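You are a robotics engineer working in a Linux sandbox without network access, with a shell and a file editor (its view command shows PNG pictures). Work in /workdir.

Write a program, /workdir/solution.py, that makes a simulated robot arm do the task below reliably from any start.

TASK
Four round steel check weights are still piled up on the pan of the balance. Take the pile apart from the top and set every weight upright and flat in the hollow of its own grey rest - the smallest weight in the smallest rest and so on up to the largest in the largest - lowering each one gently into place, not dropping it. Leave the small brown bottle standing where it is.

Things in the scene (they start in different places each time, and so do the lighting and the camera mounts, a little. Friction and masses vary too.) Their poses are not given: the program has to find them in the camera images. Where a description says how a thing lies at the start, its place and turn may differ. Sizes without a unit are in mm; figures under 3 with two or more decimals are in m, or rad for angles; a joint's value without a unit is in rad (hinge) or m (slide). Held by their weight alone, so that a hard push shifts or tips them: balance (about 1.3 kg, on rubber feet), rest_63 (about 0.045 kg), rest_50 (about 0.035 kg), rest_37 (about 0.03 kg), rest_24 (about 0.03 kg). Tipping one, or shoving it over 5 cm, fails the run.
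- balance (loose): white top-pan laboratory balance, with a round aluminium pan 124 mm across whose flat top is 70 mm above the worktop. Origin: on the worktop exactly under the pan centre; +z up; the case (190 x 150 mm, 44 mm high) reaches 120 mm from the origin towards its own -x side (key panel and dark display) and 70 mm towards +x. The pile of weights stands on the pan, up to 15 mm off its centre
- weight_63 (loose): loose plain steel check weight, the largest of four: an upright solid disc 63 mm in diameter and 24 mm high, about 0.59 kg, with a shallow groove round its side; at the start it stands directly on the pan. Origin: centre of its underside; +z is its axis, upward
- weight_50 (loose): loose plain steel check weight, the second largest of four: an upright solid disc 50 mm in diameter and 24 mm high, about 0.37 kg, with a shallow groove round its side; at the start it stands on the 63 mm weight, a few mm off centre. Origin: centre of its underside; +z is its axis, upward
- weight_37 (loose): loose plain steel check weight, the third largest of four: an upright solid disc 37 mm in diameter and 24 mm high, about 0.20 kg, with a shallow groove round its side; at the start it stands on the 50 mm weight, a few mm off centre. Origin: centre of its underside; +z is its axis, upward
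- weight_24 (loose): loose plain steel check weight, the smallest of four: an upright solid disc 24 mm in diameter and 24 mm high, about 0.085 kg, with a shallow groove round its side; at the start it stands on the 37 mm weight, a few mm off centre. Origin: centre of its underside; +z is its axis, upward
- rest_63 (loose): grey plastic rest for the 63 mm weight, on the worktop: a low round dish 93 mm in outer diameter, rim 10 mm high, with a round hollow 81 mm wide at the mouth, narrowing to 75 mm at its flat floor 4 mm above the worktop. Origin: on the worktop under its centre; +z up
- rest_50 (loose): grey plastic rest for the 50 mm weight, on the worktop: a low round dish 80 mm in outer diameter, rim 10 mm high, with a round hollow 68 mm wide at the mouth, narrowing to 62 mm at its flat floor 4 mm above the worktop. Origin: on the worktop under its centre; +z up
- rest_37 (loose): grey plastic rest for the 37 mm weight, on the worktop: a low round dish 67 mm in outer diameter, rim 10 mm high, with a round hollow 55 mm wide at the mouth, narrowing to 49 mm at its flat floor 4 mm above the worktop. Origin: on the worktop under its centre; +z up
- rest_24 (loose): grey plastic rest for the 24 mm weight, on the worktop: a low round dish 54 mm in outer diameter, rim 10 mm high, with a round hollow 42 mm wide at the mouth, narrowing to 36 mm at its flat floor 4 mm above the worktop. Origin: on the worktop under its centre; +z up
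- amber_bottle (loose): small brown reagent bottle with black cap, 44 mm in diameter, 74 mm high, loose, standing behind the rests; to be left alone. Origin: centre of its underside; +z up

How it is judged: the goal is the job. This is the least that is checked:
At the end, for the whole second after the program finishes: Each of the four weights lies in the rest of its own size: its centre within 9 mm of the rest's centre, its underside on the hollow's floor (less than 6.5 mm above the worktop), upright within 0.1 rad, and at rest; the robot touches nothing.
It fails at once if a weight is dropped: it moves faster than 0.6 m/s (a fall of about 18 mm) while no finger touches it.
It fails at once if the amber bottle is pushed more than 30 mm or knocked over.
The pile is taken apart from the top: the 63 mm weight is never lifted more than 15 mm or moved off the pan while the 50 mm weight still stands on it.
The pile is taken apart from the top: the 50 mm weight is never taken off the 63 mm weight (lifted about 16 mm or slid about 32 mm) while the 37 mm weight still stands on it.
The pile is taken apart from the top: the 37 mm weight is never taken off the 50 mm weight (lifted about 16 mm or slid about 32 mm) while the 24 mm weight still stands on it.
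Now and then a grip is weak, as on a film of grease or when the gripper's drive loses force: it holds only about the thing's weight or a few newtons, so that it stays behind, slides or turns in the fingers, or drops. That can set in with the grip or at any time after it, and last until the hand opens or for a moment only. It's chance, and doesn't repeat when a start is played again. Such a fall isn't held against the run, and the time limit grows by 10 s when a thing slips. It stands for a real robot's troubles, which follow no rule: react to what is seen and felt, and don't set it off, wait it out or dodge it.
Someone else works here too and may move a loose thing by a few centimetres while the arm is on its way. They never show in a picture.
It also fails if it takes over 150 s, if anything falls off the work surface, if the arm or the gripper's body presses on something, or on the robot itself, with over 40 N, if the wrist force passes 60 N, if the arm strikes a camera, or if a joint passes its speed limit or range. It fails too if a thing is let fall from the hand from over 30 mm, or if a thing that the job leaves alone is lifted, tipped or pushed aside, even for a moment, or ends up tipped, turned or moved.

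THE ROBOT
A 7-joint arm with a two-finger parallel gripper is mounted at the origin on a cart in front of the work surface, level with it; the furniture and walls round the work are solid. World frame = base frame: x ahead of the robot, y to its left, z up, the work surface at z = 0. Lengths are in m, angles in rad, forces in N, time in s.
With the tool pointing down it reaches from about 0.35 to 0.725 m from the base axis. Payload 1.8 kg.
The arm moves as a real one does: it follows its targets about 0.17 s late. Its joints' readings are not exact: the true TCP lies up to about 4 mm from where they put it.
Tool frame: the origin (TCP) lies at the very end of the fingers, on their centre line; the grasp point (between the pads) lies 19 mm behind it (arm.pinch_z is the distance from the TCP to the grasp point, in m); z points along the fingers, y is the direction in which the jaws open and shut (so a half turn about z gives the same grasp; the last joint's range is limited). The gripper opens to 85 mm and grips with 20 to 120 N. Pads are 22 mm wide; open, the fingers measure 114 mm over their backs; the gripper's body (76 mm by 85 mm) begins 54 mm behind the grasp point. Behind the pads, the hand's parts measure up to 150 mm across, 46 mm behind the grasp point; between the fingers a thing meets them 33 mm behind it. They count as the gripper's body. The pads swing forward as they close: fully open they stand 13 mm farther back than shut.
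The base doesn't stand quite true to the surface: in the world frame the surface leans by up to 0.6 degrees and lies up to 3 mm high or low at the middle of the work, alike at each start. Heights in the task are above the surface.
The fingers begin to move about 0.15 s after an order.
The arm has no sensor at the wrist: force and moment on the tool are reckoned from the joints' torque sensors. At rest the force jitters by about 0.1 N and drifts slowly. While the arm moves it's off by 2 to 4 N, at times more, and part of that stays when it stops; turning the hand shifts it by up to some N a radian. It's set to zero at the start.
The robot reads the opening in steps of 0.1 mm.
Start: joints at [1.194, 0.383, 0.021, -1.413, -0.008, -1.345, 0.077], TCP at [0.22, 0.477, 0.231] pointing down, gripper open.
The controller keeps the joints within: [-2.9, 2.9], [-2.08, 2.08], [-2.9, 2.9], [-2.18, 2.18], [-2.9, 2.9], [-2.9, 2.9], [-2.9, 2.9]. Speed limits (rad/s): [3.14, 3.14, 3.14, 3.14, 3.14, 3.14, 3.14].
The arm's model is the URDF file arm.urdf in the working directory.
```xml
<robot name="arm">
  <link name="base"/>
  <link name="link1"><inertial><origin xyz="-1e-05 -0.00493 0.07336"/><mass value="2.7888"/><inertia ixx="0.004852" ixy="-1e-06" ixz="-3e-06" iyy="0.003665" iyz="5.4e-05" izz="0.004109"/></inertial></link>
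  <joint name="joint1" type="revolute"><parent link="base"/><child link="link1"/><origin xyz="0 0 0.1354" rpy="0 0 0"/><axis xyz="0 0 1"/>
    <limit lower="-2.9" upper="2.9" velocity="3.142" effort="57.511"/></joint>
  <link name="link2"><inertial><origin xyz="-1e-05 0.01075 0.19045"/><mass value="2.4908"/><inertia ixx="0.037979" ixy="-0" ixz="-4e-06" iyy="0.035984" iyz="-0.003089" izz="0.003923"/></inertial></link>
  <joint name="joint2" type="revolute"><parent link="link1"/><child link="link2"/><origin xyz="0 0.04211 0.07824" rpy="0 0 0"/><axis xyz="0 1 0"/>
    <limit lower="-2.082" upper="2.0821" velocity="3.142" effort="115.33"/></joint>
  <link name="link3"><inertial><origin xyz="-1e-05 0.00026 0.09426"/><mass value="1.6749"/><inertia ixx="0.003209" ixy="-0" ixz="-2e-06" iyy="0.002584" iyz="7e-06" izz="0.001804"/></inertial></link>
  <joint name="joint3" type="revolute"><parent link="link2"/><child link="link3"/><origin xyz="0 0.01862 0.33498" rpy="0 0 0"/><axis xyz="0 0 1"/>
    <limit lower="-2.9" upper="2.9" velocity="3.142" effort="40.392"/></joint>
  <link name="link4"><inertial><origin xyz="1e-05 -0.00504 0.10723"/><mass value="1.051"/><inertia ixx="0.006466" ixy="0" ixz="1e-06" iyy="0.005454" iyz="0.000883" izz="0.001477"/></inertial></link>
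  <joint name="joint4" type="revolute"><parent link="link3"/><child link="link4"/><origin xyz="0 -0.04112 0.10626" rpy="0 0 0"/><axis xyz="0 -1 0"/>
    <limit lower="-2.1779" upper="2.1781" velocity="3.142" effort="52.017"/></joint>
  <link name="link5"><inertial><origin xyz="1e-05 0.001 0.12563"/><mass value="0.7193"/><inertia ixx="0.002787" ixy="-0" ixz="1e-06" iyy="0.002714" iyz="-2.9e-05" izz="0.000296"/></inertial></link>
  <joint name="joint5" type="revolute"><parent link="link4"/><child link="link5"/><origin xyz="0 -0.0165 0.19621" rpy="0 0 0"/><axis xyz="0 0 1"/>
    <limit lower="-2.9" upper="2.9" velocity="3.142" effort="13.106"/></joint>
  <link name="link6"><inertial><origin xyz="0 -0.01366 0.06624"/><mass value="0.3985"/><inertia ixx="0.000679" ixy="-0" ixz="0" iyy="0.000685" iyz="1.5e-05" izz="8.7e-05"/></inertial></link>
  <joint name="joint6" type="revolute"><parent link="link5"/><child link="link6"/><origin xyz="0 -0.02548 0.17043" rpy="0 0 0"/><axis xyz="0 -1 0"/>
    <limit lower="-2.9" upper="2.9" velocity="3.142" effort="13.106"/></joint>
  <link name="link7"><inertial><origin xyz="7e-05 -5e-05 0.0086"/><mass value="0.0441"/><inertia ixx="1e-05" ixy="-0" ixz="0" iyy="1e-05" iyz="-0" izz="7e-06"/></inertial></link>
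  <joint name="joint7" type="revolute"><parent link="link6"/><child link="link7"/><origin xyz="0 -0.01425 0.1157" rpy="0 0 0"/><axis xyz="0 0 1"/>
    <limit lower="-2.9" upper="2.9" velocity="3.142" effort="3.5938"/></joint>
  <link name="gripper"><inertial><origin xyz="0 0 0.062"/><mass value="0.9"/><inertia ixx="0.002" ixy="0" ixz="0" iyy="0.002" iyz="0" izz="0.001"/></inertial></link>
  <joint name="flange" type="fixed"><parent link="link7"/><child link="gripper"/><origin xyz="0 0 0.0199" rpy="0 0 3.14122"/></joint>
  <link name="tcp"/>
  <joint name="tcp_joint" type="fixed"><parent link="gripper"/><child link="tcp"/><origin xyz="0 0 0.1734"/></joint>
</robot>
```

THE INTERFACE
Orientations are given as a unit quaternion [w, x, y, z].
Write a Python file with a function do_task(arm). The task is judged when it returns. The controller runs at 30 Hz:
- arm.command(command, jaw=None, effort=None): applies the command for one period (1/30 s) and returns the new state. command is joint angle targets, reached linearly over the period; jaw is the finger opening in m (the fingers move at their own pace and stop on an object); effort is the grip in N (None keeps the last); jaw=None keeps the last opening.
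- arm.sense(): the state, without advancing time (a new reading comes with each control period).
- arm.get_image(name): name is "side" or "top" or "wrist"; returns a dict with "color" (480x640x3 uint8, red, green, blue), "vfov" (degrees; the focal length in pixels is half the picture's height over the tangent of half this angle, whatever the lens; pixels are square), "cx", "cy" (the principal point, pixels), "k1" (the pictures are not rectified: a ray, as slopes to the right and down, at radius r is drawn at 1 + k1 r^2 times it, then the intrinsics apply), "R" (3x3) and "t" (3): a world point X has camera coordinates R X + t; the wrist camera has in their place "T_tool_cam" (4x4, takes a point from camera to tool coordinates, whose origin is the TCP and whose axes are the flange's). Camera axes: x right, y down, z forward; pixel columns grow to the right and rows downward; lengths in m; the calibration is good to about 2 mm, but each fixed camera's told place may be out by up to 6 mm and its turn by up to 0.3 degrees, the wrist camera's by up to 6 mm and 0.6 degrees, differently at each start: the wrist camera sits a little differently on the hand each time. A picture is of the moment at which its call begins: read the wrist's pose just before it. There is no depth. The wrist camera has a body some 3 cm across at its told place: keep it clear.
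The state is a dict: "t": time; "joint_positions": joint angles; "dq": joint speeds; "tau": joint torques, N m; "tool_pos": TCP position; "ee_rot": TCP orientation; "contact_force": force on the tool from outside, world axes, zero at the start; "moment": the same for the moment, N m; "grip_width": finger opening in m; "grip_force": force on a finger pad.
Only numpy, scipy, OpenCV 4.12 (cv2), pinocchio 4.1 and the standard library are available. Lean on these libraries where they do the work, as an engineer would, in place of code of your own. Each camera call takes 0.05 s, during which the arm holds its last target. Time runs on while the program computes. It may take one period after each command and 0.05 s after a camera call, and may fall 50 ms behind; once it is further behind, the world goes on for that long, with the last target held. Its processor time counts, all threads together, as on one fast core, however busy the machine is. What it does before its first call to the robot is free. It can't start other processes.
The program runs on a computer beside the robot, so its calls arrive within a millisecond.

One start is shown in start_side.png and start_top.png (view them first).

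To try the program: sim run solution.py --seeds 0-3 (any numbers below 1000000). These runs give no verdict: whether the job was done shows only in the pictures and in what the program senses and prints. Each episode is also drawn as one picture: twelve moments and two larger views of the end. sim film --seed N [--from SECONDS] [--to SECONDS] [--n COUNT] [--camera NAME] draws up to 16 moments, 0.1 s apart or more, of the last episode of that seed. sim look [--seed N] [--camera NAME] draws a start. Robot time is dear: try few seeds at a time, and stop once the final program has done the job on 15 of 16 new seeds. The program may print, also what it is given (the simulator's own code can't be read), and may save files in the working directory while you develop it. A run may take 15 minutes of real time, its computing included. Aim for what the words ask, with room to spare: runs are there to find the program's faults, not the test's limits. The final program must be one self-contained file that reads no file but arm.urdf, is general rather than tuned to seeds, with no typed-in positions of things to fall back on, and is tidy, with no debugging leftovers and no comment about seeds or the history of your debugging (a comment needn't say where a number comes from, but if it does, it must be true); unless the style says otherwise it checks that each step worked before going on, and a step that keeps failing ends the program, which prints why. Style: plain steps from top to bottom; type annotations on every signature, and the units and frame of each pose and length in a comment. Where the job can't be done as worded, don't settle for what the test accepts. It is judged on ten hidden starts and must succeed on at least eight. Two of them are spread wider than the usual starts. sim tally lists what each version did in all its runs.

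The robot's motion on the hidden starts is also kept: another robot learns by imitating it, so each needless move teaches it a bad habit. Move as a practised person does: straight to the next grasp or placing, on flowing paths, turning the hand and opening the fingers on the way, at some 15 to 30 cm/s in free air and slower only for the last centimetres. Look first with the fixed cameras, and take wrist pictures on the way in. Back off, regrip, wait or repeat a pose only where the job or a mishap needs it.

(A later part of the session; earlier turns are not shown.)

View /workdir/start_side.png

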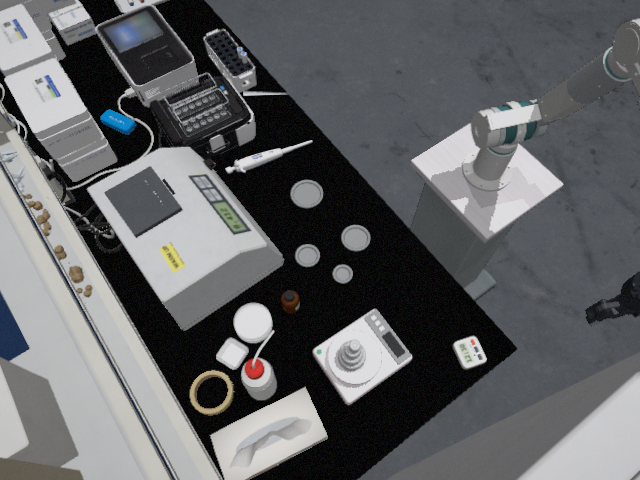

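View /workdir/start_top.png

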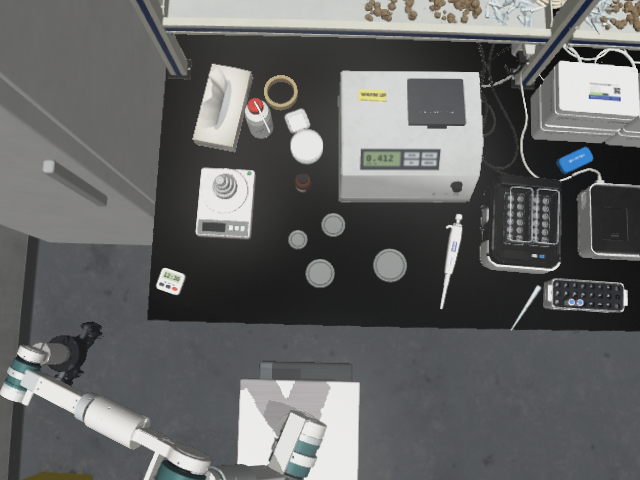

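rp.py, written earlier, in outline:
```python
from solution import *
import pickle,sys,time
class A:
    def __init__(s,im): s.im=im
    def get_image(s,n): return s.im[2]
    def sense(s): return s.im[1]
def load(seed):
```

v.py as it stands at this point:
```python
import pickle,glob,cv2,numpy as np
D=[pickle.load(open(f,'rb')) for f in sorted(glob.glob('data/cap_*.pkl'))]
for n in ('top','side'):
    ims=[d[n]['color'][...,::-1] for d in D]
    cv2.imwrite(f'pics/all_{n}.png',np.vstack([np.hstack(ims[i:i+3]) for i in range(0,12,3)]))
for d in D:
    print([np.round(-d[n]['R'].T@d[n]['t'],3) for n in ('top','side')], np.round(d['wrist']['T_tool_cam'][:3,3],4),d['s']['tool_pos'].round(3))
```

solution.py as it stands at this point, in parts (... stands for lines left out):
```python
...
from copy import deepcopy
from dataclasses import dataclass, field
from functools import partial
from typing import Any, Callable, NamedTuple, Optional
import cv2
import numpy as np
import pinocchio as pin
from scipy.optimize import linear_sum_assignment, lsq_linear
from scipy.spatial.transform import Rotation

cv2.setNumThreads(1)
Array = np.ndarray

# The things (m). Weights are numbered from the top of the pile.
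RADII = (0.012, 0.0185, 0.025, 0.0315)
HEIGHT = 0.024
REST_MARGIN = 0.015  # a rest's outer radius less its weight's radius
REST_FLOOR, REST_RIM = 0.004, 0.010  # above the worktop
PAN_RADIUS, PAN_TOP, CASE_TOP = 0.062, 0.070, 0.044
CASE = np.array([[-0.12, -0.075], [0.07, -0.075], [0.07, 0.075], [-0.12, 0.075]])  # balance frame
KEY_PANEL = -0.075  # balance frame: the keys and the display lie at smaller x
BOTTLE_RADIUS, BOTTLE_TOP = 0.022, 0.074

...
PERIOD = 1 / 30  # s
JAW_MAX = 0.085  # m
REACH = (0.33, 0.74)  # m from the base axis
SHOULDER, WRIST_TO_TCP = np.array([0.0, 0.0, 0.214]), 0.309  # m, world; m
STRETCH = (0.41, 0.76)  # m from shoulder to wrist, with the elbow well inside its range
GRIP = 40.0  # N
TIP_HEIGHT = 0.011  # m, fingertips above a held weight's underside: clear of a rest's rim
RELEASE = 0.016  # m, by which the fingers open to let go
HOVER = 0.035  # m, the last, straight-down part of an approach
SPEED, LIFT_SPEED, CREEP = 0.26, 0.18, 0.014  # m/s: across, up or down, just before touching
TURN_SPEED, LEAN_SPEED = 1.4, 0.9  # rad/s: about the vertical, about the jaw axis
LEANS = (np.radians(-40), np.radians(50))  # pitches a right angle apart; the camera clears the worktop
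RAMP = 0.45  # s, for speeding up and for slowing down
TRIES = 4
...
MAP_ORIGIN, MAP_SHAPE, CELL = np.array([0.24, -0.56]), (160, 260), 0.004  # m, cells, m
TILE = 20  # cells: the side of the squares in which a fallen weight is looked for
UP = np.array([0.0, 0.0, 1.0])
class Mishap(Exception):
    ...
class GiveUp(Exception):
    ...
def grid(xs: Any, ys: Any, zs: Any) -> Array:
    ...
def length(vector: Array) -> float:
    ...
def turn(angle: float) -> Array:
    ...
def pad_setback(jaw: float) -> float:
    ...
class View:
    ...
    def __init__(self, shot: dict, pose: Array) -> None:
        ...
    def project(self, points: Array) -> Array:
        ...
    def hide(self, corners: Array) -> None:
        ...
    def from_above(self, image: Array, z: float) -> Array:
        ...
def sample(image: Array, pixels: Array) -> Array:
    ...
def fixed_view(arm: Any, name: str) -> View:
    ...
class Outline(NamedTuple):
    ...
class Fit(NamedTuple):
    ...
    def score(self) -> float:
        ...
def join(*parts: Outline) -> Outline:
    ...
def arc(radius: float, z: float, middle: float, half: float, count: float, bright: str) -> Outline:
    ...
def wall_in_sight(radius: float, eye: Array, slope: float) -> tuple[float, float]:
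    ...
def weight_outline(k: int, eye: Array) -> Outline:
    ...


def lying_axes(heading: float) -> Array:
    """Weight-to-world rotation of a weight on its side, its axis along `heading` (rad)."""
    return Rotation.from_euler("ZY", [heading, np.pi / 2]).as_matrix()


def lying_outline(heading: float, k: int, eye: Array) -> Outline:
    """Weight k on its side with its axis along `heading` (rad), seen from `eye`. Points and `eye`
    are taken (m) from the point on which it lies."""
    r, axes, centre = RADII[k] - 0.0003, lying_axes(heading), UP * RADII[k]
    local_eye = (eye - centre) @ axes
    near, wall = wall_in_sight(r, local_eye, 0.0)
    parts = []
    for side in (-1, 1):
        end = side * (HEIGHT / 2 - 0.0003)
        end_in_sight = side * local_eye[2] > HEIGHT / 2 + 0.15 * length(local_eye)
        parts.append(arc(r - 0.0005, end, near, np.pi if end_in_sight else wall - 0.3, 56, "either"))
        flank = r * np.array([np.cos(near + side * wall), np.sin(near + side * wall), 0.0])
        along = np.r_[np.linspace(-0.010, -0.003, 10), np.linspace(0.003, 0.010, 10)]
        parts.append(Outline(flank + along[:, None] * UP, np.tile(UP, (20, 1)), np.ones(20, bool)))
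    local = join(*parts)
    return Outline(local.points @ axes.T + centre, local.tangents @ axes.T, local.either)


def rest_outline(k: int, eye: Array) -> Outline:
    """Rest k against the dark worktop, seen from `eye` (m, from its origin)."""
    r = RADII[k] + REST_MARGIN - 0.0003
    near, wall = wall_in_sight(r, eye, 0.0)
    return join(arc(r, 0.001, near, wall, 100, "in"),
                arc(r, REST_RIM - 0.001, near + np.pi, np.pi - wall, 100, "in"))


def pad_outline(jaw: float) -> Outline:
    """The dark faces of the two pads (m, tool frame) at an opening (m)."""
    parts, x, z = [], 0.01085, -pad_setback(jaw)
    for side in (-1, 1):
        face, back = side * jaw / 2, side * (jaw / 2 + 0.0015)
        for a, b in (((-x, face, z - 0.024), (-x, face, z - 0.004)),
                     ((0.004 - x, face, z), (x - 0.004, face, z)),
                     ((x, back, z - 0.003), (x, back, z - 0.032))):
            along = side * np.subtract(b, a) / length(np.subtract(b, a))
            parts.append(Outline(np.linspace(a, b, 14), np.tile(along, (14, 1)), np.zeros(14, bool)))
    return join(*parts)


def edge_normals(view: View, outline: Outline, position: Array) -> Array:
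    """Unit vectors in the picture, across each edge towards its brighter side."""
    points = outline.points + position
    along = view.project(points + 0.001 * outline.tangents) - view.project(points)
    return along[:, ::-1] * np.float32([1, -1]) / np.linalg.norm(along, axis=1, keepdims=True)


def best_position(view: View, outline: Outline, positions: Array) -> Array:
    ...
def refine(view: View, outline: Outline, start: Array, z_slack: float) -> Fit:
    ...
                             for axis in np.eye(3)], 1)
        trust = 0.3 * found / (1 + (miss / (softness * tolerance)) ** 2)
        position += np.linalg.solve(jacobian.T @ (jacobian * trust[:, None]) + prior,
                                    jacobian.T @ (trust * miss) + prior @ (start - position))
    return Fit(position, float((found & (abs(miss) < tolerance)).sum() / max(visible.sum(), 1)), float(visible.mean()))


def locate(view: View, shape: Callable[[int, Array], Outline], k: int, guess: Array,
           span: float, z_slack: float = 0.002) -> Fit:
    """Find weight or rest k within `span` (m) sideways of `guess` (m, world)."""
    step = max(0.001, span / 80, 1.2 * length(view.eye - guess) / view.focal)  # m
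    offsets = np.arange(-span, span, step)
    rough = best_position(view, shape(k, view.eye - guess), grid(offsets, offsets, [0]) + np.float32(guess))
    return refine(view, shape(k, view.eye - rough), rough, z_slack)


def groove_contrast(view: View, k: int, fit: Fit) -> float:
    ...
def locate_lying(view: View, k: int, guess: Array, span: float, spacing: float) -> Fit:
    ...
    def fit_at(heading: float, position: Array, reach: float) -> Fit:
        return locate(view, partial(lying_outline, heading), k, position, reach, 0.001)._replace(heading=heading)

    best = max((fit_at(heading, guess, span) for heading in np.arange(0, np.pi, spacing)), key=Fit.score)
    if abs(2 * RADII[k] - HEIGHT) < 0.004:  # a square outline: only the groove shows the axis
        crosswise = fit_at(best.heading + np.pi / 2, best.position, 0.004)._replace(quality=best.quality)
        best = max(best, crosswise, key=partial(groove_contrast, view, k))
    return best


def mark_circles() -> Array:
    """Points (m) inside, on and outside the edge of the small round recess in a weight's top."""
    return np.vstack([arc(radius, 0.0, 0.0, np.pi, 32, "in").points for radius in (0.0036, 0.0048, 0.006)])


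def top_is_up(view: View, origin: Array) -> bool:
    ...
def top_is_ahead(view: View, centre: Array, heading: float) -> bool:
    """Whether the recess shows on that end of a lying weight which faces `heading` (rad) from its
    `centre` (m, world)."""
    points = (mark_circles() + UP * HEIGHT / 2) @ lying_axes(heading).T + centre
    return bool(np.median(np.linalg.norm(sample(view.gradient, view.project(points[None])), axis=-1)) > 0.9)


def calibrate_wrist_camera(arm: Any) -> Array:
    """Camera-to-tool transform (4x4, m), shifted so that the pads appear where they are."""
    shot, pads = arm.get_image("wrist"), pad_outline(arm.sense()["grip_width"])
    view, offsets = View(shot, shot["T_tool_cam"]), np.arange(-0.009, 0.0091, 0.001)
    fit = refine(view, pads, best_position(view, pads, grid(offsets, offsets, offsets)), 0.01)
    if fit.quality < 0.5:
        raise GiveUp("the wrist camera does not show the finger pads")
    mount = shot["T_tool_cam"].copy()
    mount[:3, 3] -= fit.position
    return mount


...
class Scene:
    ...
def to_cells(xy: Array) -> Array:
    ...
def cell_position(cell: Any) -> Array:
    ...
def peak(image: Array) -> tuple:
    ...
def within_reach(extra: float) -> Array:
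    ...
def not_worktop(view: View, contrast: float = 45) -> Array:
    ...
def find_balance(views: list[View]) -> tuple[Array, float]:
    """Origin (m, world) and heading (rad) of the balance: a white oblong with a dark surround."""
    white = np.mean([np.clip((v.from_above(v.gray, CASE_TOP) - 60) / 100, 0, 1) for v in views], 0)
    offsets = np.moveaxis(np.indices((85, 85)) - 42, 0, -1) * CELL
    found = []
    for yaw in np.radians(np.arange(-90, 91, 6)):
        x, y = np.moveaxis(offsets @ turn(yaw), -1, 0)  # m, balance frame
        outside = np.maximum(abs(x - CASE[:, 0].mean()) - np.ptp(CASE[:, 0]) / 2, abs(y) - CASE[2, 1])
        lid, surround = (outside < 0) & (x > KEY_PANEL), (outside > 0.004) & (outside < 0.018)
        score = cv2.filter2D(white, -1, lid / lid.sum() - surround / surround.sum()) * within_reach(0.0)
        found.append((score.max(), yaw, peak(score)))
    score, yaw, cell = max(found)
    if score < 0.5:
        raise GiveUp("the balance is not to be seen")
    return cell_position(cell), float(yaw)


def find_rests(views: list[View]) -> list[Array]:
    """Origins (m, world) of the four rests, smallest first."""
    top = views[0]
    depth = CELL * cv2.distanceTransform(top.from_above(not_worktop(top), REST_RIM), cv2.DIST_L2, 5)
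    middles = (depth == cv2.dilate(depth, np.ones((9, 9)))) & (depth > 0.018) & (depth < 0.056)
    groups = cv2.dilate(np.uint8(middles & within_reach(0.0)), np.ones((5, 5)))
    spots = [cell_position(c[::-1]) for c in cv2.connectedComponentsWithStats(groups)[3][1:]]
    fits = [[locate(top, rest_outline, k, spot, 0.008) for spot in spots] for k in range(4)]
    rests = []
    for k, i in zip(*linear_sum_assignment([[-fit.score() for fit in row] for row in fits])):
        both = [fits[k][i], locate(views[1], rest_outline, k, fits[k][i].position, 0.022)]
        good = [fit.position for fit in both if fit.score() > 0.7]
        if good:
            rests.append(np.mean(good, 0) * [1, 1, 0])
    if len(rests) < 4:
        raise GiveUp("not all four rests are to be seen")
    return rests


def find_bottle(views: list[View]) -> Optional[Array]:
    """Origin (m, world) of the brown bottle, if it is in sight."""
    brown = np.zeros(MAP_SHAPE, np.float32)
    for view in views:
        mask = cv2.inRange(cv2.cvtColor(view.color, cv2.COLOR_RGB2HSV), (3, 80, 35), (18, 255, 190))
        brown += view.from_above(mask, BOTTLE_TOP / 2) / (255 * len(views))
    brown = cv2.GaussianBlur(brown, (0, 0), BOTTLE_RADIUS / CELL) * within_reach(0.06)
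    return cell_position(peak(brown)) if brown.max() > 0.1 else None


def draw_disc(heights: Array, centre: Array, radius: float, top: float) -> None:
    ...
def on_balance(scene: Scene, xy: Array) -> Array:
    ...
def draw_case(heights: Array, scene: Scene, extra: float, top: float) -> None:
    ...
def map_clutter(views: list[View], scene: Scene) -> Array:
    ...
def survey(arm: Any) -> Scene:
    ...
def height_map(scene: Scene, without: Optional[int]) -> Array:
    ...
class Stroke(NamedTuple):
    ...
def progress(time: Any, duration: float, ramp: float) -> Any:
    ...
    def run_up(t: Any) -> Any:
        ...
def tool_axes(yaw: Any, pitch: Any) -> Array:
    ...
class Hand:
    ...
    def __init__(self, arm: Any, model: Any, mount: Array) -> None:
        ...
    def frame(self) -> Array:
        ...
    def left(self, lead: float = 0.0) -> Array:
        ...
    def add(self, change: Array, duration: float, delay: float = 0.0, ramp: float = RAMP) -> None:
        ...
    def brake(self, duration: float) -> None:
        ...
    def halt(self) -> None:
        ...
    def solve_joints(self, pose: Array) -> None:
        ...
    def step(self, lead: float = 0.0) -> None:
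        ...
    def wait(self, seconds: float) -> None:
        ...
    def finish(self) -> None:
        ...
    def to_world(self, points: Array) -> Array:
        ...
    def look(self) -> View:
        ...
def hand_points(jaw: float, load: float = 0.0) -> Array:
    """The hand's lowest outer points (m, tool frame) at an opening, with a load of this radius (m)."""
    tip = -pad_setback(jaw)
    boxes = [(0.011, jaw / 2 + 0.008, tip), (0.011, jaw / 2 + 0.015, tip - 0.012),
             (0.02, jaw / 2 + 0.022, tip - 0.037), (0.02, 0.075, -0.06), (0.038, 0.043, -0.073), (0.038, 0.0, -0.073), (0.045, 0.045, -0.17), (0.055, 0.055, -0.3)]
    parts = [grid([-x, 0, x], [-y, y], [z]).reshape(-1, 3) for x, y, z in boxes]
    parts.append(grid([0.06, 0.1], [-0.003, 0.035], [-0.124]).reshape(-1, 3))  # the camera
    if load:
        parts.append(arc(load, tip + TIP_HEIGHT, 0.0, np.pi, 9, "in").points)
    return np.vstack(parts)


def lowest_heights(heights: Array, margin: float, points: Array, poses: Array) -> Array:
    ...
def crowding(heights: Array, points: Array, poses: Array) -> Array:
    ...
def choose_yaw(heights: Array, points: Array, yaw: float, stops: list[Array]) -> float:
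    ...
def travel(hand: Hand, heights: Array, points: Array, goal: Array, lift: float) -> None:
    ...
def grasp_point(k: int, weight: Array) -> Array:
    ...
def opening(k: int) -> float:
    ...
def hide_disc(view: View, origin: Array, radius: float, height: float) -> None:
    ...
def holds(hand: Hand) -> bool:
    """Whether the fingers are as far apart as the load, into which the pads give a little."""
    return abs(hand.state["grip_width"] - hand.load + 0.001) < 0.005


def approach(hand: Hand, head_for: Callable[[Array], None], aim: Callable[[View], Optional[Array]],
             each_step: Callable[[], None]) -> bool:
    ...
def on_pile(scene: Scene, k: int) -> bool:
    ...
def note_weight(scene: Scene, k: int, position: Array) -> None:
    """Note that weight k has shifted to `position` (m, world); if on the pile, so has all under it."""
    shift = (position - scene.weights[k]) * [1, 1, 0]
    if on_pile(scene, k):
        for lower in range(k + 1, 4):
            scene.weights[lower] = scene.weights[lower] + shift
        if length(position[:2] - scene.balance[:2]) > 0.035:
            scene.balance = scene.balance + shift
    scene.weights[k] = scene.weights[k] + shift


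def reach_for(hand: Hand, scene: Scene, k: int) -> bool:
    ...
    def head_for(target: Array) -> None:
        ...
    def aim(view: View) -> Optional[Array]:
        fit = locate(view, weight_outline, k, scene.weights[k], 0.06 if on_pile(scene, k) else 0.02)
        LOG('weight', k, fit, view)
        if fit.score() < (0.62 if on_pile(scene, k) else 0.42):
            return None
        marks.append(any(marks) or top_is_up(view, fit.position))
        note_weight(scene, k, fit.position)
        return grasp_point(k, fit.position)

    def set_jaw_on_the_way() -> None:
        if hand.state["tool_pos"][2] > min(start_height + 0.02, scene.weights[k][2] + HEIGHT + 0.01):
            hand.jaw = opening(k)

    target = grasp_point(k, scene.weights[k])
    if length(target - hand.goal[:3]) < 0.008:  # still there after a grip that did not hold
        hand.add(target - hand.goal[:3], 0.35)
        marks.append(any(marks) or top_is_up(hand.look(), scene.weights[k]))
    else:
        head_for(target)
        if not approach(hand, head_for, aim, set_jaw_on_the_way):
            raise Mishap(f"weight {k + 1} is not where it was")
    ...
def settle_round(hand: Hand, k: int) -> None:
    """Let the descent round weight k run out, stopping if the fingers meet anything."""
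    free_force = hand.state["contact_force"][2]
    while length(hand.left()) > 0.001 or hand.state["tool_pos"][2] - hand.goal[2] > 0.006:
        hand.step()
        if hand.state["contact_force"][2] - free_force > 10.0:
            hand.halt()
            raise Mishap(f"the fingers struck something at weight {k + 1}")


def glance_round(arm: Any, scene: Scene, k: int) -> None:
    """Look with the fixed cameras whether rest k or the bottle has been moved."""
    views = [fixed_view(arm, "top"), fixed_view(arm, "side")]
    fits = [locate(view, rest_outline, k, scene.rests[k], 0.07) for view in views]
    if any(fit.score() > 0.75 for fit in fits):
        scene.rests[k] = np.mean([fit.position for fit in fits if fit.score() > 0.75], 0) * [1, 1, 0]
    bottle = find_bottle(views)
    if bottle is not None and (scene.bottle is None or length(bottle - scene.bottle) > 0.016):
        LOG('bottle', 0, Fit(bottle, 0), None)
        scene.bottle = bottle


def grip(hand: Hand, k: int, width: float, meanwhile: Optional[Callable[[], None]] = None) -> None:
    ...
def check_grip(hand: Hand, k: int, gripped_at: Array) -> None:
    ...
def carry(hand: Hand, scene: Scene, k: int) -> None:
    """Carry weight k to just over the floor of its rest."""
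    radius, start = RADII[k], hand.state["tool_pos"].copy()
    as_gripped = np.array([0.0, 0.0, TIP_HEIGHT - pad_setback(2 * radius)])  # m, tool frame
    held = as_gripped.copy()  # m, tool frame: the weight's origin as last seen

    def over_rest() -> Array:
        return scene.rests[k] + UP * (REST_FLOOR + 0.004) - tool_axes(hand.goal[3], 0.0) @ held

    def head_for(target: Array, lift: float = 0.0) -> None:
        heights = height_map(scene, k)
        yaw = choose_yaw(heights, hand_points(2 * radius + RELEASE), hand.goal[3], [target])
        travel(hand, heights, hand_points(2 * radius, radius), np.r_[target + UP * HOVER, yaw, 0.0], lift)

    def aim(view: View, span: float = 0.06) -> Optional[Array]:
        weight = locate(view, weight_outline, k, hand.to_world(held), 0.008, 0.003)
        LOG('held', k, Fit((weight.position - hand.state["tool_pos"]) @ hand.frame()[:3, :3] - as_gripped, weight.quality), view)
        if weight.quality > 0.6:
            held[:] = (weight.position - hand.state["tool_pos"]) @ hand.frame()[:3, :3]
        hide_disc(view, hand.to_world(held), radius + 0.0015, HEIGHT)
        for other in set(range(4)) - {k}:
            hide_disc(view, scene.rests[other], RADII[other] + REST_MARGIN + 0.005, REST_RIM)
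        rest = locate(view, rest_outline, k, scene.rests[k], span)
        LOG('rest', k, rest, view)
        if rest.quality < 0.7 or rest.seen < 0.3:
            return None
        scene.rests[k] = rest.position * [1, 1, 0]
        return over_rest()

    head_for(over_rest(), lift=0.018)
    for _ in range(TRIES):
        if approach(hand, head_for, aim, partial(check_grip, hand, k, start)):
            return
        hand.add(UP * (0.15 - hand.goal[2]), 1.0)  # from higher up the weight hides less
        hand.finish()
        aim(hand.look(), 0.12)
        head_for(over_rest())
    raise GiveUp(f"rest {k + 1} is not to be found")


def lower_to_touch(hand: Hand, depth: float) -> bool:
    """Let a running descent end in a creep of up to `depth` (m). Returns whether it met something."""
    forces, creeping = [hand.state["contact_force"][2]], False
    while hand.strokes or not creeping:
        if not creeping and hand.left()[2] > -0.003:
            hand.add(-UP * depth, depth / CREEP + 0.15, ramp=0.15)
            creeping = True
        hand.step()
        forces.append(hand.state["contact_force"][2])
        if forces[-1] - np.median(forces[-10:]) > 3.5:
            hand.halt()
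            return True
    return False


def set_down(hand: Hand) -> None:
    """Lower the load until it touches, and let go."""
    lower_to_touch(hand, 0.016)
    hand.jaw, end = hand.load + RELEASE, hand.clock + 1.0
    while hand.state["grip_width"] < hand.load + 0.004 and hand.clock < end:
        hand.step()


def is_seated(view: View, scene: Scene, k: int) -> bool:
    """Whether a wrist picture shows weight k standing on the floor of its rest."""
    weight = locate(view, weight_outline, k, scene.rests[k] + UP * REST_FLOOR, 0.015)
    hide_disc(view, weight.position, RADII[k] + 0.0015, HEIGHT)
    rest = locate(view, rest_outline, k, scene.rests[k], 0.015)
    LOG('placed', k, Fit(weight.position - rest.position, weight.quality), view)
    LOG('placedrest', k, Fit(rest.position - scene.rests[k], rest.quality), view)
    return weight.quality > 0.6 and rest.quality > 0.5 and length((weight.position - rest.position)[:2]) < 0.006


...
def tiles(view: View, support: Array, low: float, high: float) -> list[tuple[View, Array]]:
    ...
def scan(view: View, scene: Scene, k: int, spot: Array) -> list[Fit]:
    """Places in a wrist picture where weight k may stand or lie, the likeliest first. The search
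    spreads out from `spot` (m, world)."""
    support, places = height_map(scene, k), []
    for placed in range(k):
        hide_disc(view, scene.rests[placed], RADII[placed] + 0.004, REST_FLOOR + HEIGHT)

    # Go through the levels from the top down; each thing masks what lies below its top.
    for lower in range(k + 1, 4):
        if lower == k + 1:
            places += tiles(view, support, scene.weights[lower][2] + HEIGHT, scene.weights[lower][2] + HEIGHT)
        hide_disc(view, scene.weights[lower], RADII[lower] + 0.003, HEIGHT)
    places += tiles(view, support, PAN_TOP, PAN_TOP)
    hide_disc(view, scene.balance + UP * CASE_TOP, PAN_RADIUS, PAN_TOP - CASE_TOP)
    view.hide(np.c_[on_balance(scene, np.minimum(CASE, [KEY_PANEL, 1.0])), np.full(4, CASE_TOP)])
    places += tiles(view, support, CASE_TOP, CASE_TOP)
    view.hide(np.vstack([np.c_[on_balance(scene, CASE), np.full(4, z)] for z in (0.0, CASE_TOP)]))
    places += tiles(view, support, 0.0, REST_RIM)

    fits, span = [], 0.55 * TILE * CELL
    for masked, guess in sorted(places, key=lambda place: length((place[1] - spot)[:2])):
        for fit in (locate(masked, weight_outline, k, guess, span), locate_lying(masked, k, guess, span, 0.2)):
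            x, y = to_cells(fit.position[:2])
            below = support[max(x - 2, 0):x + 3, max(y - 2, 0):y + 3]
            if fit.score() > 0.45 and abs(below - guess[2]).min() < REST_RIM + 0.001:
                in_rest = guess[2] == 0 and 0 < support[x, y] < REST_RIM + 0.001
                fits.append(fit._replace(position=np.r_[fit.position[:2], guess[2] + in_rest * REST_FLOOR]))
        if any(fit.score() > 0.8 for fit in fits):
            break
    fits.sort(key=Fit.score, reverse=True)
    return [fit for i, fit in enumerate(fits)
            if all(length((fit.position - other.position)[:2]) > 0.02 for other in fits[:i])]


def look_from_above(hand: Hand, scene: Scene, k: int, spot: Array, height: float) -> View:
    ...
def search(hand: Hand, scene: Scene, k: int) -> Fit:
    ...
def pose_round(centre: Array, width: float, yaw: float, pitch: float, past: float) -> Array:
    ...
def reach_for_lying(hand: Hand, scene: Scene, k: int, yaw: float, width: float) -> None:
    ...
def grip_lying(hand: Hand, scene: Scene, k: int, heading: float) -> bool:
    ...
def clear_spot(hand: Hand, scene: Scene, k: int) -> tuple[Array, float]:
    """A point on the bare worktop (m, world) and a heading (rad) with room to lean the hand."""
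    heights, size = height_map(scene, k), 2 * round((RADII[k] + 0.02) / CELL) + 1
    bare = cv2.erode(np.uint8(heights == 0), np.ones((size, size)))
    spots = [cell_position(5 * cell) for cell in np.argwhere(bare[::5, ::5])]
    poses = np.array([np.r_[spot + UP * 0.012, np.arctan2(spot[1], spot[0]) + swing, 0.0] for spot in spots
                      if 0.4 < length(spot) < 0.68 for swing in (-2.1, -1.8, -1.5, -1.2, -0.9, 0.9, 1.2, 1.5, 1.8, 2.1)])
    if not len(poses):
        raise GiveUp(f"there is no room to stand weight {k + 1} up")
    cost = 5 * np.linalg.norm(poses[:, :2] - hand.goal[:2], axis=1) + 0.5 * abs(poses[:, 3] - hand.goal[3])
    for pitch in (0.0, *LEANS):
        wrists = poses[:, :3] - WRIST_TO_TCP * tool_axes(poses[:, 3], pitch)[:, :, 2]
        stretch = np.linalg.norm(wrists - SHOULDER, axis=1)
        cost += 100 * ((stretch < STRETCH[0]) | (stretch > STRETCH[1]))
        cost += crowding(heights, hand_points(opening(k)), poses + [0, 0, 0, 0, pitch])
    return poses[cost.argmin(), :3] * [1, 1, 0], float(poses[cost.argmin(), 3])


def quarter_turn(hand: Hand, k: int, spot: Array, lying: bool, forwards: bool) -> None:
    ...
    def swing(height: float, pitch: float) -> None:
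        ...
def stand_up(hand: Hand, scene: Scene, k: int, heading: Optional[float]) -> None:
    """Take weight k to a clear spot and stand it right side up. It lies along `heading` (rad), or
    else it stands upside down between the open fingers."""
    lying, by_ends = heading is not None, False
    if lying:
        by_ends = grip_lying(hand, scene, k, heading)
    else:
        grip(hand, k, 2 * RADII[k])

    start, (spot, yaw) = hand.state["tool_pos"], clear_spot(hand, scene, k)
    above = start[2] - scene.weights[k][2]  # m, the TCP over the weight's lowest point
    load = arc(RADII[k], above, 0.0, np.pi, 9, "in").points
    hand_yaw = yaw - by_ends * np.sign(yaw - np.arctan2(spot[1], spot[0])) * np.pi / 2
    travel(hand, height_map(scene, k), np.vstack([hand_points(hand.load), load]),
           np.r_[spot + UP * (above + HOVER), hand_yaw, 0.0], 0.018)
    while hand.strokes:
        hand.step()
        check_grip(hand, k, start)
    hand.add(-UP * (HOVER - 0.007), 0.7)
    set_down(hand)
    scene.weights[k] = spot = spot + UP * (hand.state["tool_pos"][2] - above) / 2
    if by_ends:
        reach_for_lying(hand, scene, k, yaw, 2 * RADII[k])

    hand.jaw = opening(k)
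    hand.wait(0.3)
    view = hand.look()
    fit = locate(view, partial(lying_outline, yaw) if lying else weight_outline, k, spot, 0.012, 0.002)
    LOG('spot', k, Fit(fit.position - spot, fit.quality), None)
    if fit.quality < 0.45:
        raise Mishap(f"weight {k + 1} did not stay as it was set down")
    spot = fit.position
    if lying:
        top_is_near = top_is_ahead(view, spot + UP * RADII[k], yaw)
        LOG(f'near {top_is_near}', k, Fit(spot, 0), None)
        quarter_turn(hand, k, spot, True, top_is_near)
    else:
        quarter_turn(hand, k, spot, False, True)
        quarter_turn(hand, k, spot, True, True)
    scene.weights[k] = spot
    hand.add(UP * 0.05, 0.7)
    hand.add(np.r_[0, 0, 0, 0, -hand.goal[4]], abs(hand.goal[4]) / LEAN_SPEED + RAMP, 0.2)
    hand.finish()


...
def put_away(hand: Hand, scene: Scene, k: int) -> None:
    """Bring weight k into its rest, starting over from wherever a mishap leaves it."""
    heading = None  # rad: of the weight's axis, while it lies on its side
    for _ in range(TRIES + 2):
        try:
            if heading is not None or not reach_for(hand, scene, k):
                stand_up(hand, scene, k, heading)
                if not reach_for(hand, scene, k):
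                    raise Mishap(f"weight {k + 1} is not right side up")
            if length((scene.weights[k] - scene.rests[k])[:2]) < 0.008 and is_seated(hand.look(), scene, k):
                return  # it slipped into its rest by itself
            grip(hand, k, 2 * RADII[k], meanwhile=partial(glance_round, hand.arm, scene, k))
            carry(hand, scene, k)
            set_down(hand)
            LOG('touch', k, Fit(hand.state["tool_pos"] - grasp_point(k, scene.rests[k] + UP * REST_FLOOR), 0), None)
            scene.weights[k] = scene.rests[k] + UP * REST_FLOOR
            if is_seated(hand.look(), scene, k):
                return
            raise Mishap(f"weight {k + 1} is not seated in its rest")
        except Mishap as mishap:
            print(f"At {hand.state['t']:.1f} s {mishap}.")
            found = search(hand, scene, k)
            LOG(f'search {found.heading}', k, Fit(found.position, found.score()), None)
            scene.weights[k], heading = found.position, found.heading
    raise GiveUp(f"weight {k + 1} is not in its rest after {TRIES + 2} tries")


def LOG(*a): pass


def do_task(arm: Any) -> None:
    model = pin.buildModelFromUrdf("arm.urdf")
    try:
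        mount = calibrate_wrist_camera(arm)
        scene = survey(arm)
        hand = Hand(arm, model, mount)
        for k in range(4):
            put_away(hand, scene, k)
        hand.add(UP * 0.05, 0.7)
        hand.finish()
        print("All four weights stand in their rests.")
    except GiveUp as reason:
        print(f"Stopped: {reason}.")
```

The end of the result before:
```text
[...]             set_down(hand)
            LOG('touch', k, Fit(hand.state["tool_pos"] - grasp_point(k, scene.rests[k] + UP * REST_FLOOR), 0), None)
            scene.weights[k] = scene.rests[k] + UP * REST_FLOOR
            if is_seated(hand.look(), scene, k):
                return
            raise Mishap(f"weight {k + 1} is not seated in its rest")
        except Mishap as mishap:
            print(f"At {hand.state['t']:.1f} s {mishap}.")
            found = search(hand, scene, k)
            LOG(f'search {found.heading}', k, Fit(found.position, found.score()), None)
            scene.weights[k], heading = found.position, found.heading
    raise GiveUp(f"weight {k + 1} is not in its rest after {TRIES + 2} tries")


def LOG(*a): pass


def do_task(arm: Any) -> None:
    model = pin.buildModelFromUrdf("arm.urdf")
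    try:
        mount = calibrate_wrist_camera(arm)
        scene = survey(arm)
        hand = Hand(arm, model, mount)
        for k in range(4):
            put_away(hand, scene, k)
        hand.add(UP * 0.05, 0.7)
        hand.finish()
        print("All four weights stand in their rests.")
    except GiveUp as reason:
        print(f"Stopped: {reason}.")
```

```bash
cd /workdir; python3 - <<'E'
import re
s=open('solution.py').read()
def rep(a,b):
    global s
    assert s.count(a)==1,a
    s=s.replace(a,b)
def between(a,b,new):
    global s
    i=s.index(a); j=s.index(b,i) if b else len(s); s=s[:i]+new+s[j:]
s=re.sub(r"\n *LOG\(.*","",s); rep("def LOG(*a): pass\n\n\n","")
# wording
rep("HEIGHT = 0.024\n","NAMES = tuple(f\"the {2000 * radius:.0f} mm weight\" for radius in RADII)\nHEIGHT = 0.024\n")
s=s.replace("weight {k + 1}","{NAMES[k]}").replace("rest {k + 1}","the rest for {NAMES[k]}")
rep("Weights are numbered from the top of the pile.","Weights and rests are numbered k = 0..3, from the top of the pile down.")
rep("TRIES = 4","TRIES = 6")
s=s.replace("TRIES + 2","TRIES")
rep('''    """Whether the fingers are as far apart as the load, into which the pads give a little."""
    return abs(hand.state["grip_width"] - hand.load + 0.001) < 0.005''','''    """Whether the fingers are as far apart as the load; bending, they read a few mm too little."""
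    return -0.009 < hand.state["grip_width"] - hand.load < 0.004''')
between('def mark_circles','def calibrate_wrist','''def ring_votes(view: View, face: Array, axes: Array) -> tuple[float, float]:
    """How plainly (-1..1) the small round recess of a weight's top shows as a dark and as a bright
    ring, on the face that is centred at `face` (m, world) and spanned by the first two of `axes`."""
    circles = np.vstack([arc(radius, 0.0, 0.0, np.pi, 32, "in").points for radius in (0.0036, 0.0048, 0.006)])
    offsets = np.arange(-0.0024, 0.0025, 0.0003)
    points = (grid(offsets, offsets, [0]).reshape(-1, 1, 3) + circles) @ axes.T + face
    inner, ring, outer = np.split(sample(view.gray, view.project(points)), 3, axis=1)
    dark, bright = np.minimum(inner, outer) - ring, ring - np.maximum(inner, outer)
    return float(np.tanh(dark).mean(1).max()), float(np.tanh(bright).mean(1).max())


def top_is_up(view: View, origin: Array) -> bool:
    """Whether the weight that stands at `origin` (m, world) is right side up."""
    return ring_votes(view, origin + UP * HEIGHT, np.eye(3))[0] > 0.26


def top_is_ahead(view: View, centre: Array, heading: float) -> bool:
    """Whether the top of a lying weight is the end that faces `heading` (rad) from `centre` (m, world)."""
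    axes = lying_axes(heading)
    return max(ring_votes(view, centre + axes[:, 2] * HEIGHT / 2, axes)) > 0.12


''')
# shapes without k
rep('''def pad_outline(''','''def pan_outline(eye: Array) -> Outline:
    """The edge of the balance's pan (m, from the balance's origin), the same from every `eye`."""
    return arc(PAN_RADIUS - 0.0003, PAN_TOP, 0.0, np.pi, 120, "either")


def pad_outline(''')
rep('''def locate(view: View, shape: Callable[[int, Array], Outline], k: int, guess: Array,
           span: float, z_slack: float = 0.002) -> Fit:
    """Find weight or rest k within `span` (m) sideways of `guess` (m, world)."""''','''def locate(view: View, shape: Callable[[Array], Outline], guess: Array, span: float,
           z_slack: float = 0.002) -> Fit:
    """Find a thing within `span` (m) sideways of `guess` (m, world)."""''')
s=s.replace("shape(k, view.eye","shape(view.eye")
s=s.replace("weight_outline, k,","WEIGHT_SHAPES[k],").replace("rest_outline, k,","REST_SHAPES[k],")
rep("partial(lying_outline, heading), k,","partial(lying_outline, k, heading),")
rep("partial(lying_outline, yaw) if lying else WEIGHT_SHAPES[k],","partial(lying_outline, k, yaw) if lying else WEIGHT_SHAPES[k],")
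rep("def lying_outline(heading: float, k: int, eye","def lying_outline(k: int, heading: float, eye")
rep("def edge_normals(",'''WEIGHT_SHAPES = [partial(weight_outline, k) for k in range(4)]
REST_SHAPES = [partial(rest_outline, k) for k in range(4)]


def edge_normals(''')
rep("np.arange(-90, 91, 6)","np.arange(-180, 180, 6)")
between('def find_rests','def find_bottle','''def find_rests(views: list[View]) -> list[Array]:
    """Origins (m, world) of the four rests, smallest first."""
    middles = np.zeros(MAP_SHAPE, np.uint8)
    for view in views:
        raised = cv2.morphologyEx(view.from_above(view.gray, REST_RIM), cv2.MORPH_TOPHAT, np.ones((25, 25)))
        depth = CELL * cv2.distanceTransform(np.uint8(raised > 30), cv2.DIST_L2, 5)
        middles |= (depth == cv2.dilate(depth, np.ones((9, 9)))) & (depth > 0.02) & within_reach(0.0)
    groups = cv2.connectedComponentsWithStats(cv2.dilate(middles, np.ones((5, 5))))[3][1:]
    fits = [[[locate(view, shape, cell_position(group[::-1]), 0.016) for view in views] for group in groups]
            for shape in REST_SHAPES]
    scores = np.array([[sum(fit.score() ** 2 for fit in pair) for pair in row] for row in fits])
    rests = [agreed_position(fits[k][i]) for k, i in zip(*linear_sum_assignment(-scores))]
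    if len(rests) < 4 or any(rest is None for rest in rests):
        raise GiveUp("not all four rests are to be seen")
    return rests


''')
rep('''def find_rests''','''def agreed_position(fits: list[Fit]) -> Optional[Array]:
    """The mean place on the worktop (m, world) of those of the cameras' fits that are good, if any."""
    good = [fit.position for fit in fits if fit.score() > 0.75]
    return np.mean(good, 0) * [1, 1, 0] if good else None


def find_rests''')
rep('''    boxes = [(0.011, jaw / 2 + 0.008, tip), (0.011, jaw / 2 + 0.015, tip - 0.012),
             (0.02, jaw / 2 + 0.022, tip - 0.037), (0.02, 0.075, -0.06), (0.038, 0.043, -0.073), (0.038, 0.0, -0.073), (0.045, 0.045, -0.17), (0.055, 0.055, -0.3)]
''','''    boxes = [(0.011, jaw / 2 + 0.008, tip), (0.011, jaw / 2 + 0.015, tip - 0.012),  # fingers
             (0.02, jaw / 2 + 0.022, tip - 0.037), (0.02, 0.075, -0.06),  # links
             (0.038, 0.043, -0.073), (0.038, 0.0, -0.073),  # body
             (0.045, 0.045, -0.17), (0.055, 0.055, -0.3)]  # wrist
''')
rep('''        if length(position[:2] - scene.balance[:2]) > 0.035:
            scene.balance = scene.balance + shift
''','')
between('def glance_round','def grip(','''def glance_round(hand: Hand, scene: Scene, k: int) -> None:
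    """From the grasp of weight k, look whether the balance, rest k or the bottle has been moved."""
    if on_pile(scene, k):
        pan = locate(hand.look(), pan_outline, scene.weights[3] * [1, 1, 0], 0.03)
        if pan.quality > 0.45:
            scene.balance = pan.position * [1, 1, 0]
    views = [fixed_view(hand.arm, "top"), fixed_view(hand.arm, "side")]
    rest = agreed_position([locate(view, REST_SHAPES[k], scene.rests[k], 0.07) for view in views])
    if rest is not None:
        scene.rests[k] = rest
    bottle = find_bottle(views)
    if bottle is not None and (scene.bottle is None or length(bottle - scene.bottle) > 0.016):
        scene.bottle = bottle


''')
rep("partial(glance_round, hand.arm, scene, k)","partial(glance_round, hand, scene, k)")
rep('''    forces, creeping = [hand.state["contact_force"][2]], False
''','''    forces, heights, creeping = [hand.state["contact_force"][2]], [hand.state["tool_pos"][2]], False
''')
rep('''        if forces[-1] - np.median(forces[-10:]) > 3.5:
''','''        heights.append(hand.state["tool_pos"][2])
        push, stalled = forces[-1] - np.median(forces[-10:]), heights[-2] - heights[-1] < 0.0003
        if push > (3.5 if stalled else 10.0):
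''')
between('def is_seated','# ----','''def is_seated(hand: Hand, scene: Scene, k: int) -> bool:
    """Whether weight k, between the open fingers, is seen to stand on the floor of its rest."""
    view = hand.look()
    weight = locate(view, WEIGHT_SHAPES[k], scene.rests[k] + UP * REST_FLOOR, 0.015)
    hide_disc(view, weight.position, RADII[k] + 0.0015, HEIGHT)
    rest = locate(view, REST_SHAPES[k], scene.rests[k], 0.015)
    if rest.quality > 0.5:
        scene.rests[k] = rest.position * [1, 1, 0]
    off_centre = length((weight.position - scene.rests[k])[:2])
    if weight.quality < 0.5 or off_centre > 0.0055:
        return False
    print(f"At {hand.state['t']:.1f} s {NAMES[k]} stands in its rest, {1000 * off_centre:.1f} mm off centre.")
    return True


''')
s=s.replace("is_seated(hand.look(), scene, k)","is_seated(hand, scene, k)")
rep('''    for lower in range(k + 1, 4):
        if lower == k + 1:
            places += tiles(view, support, scene.weights[lower][2] + HEIGHT, scene.weights[lower][2] + HEIGHT)
''','''    if k < 3:
        pile_top = scene.weights[k + 1][2] + HEIGHT
        places += tiles(view, support, pile_top, pile_top)
    for lower in range(k + 1, 4):
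''')
rep('''    for masked, guess in sorted(places, key=lambda place: length((place[1] - spot)[:2])):
''','''    for i in np.argsort([length((guess - spot)[:2]) for _, guess in places]):
        masked, guess = places[i]
''')
rep('''    bare = cv2.erode(np.uint8(heights == 0), np.ones((size, size)))
    spots = [cell_position(5 * cell) for cell in np.argwhere(bare[::5, ::5])]
    poses = np.array([np.r_[spot + UP * 0.012, np.arctan2(spot[1], spot[0]) + swing, 0.0] for spot in spots
                      if 0.4 < length(spot) < 0.68 for swing in (-2.1, -1.8, -1.5, -1.2, -0.9, 0.9, 1.2, 1.5, 1.8, 2.1)])
''','''    bare = cv2.erode(np.uint8(heights == 0), np.ones((size, size)))
    bare &= cv2.erode(np.uint8(heights >= 0), np.ones((41, 41)))  # well away from the worktop's edge
    spots = [cell_position(5 * cell) for cell in np.argwhere(bare[::5, ::5])]
    swings = np.outer([-1, 1], np.linspace(0.9, 2.1, 5)).ravel()  # rad, from straight away from the base
    poses = np.array([np.r_[spot + UP * 0.012, np.arctan2(spot[1], spot[0]) + swing, 0.0]
                      for spot in spots if 0.4 < length(spot) < 0.68 for swing in swings])
''')
rep('''        top_is_near = top_is_ahead(view, spot + UP * RADII[k], yaw)
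        quarter_turn(hand, k, spot, True, top_is_near)
    else:
        quarter_turn(hand, k, spot, False, True)
        quarter_turn(hand, k, spot, True, True)''','''        quarter_turn(hand, k, spot, lying=True, forwards=top_is_ahead(view, spot + UP * RADII[k], yaw))
    else:
        quarter_turn(hand, k, spot, lying=False, forwards=True)
        quarter_turn(hand, k, spot, lying=True, forwards=True)''')
rep('''    scene.weights[k] = spot = spot + UP * (hand.state["tool_pos"][2] - above) / 2
''','''    scene.weights[k] = spot
''')
rep('''def do_task(arm: Any) -> None:
''','''def do_task(arm: Any) -> None:
    """Look, then put the weights away one by one from the top of the pile."""
''')
open('solution.py','w').write(s)
E
cat > t17.py <<'E'
from solution import *
import pickle,glob,time
np.set_printoptions(precision=3,suppress=True,linewidth=220)
class A:
    def __init__(s,d,f): s.d=d; s.f=f
    def get_image(s,n): return dict(s.d[n],color=s.f(s.d[n]['color']))
    def sense(s): return s.d['s']
rng=np.random.default_rng(0); yy,xx=np.indices((480,640))
def glare(c): return np.uint8(np.clip(c+(90*np.exp(-((xx-rng.uniform(280,400))**2+(yy-rng.uniform(200,290))**2)/2/70**2))[...,None],0,255))
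F={'dim':lambda c:np.uint8(c*.6),'bright':lambda c:np.uint8(np.clip(c*1.4+10,0,255)),'glare':glare,'noise':lambda c:np.uint8(np.clip(c+rng.normal(0,7,c.shape),0,255))}
for f in sorted(glob.glob('data/cap_*.pkl')):
    d=pickle.load(open(f,'rb')); t=time.time(); s0=survey(A(d,lambda c:c)); o=f'{time.time()-t:.2f} {s0.balance[:2]} {s0.balance_yaw:.2f} '; m0=calibrate_wrist_camera(A(d,lambda c:c))
    for n,fn in F.items():
        try: s=survey(A(d,fn)); m=calibrate_wrist_camera(A(d,fn)); o+=f"| {n} {length(s.balance-s0.balance)*1e3:.0f} {abs(np.array(s.rests)-s0.rests).max()*1e3:.0f} {-1 if s.bottle is None else length(s.bottle-s0.bottle)*1e3:.0f} {abs(m-m0).max()*1e3:.1f} {(s.clutter>0).sum()/(s0.clutter>0).sum():.2f}"
        except GiveUp as e: o+=f'| {n} {e}'
    print(o)
# pan fits and pre-contact force noise from logs
from rp import load
for seed in (20,21,22,23,24,25):
    R,look=load(seed); q=[]; fm=[]
    for k in range(4):
        e=[e for e in R['ev'] if e[0]=='weight' and e[1]==k][-1]; h,v=look(e[4]); p=locate(v,pan_outline,e[3][0]*[1,1,0],.03); q.append((round(p.quality,2),*(p.position[:2]*1e3).round().tolist()))
    for e in R['ev']:
        if e[0]=='touch':
            f=np.array([l[2]['contact_force'][2] for l in R['log'] if e[2]-1<l[2]['t']<e[2]-.12]); fm.append(round(max(f[i]-np.median(f[max(i-9,0):i+1]) for i in range(len(f))),1).item())
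    print(q,fm)
E
python3 t17.py; awk 'length>120' solution.py
```

```text
0.47 [0.532 0.212] 0.00 | dim 0 0 4 0.0 1.00| bright 0 0 0 0.1 1.02| glare 0 0 4 0.0 1.29| noise 0 0 0 0.0 1.00
0.40 [0.672 0.196] -0.21 | dim 0 0 6 0.0 0.91| bright 0 0 0 0.1 0.62| glare 0 0 4 0.0 1.10| noise 0 0 0 0.0 1.00
0.46 [0.644 0.22 ] 0.10 | dim 0 0 6 0.0 0.92| bright 0 0 0 0.2 1.03| glare 0 0 4 0.0 1.10| noise 0 0 4 0.0 1.00
0.41 [0.624 0.208] -0.10 | dim 4 0 8 0.0 0.97| bright 0 0 0 0.0 1.02| glare 0 0 0 0.0 1.37| noise 0 0 4 0.0 1.00
0.38 [0.6   0.288] -0.42 | dim 0 0 4 0.0 0.83| bright 0 0 4 0.1 1.03| glare 4 0 4 0.0 0.89| noise 0 0 4 0.0 1.00
0.43 [0.636 0.204] 0.00 | dim 0 0 4 0.0 0.99| bright 0 0 6 0.2 1.04| glare 0 0 0 0.1 1.11| noise 0 0 4 0.0 1.00
0.40 [0.504 0.112] -0.21 | dim 4 0 4 0.0 0.91| bright 4 0 4 0.0 1.03| glare 0 0 9 0.0 1.08| noise 0 0 0 0.1 1.00
0.39 [0.58  0.288] -0.42 | dim 4 0 4 0.0 0.82| bright 0 0 0 0.1 1.03| glare 0 0 0 0.0 1.02| noise 0 0 0 0.0 1.00
0.42 [0.608 0.32 ] 0.00 | dim 4 0 4 0.0 0.83| bright 4 0 0 0.1 1.03| glare 0 0 6 0.0 1.24| noise 0 0 4 0.0 1.00
0.44 [0.58  0.144] 0.21 | dim 4 0 0 0.0 0.80| bright 0 0 0 0.1 1.03| glare 4 0 4 0.0 0.97| noise 0 0 0 0.1 1.00
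0.42 [0.58  0.296] -0.31 | dim 4 0 4 0.0 0.83| bright 0 0 0 0.0 1.03| glare 0 0 -1 0.0 0.95| noise 0 0 -1 0.0 1.00
0.44 [0.464 0.128] -0.10 | dim 12 0 8 0.0 0.79| bright 0 0 0 0.2 1.04| glare 0 0 16 0.0 0.85| noise 4 0 4 0.0 1.00
[(0.77, 539.0, 108.0), (0.74, 539.0, 108.0), (0.87, 539.0, 108.0), (0.88, 539.0, 108.0)] [0.9, 0.5, 1.0, 2.3]
[(0.64, 648.0, 204.0), (0.73, 648.0, 204.0), (0.85, 648.0, 203.0), (0.92, 648.0, 203.0)] [1.2, 1.3, 1.3, 0.8]
[(0.76, 622.0, 228.0), (0.79, 622.0, 228.0), (0.89, 621.0, 228.0), (0.87, 621.0, 226.0)] [1.3, 0.9, 1.4, 1.1, 1.7, 0.6, 1.6]
[(0.77, 577.0, 227.0), (0.82, 577.0, 227.0), (0.79, 578.0, 227.0), (0.85, 578.0, 228.0)] [1.2, 1.0, 1.1, 1.2]
[(0.76, 591.0, 114.0), (0.79, 591.0, 114.0), (0.83, 591.0, 113.0), (0.82, 591.0, 113.0)] [0.7, 1.3, 1.1, 0.8]
[(0.87, 684.0, 174.0), (0.78, 684.0, 174.0), (0.79, 684.0, 174.0), (0.83, 684.0, 173.0)] [0.6, 1.6, 0.8, 1.1]
```

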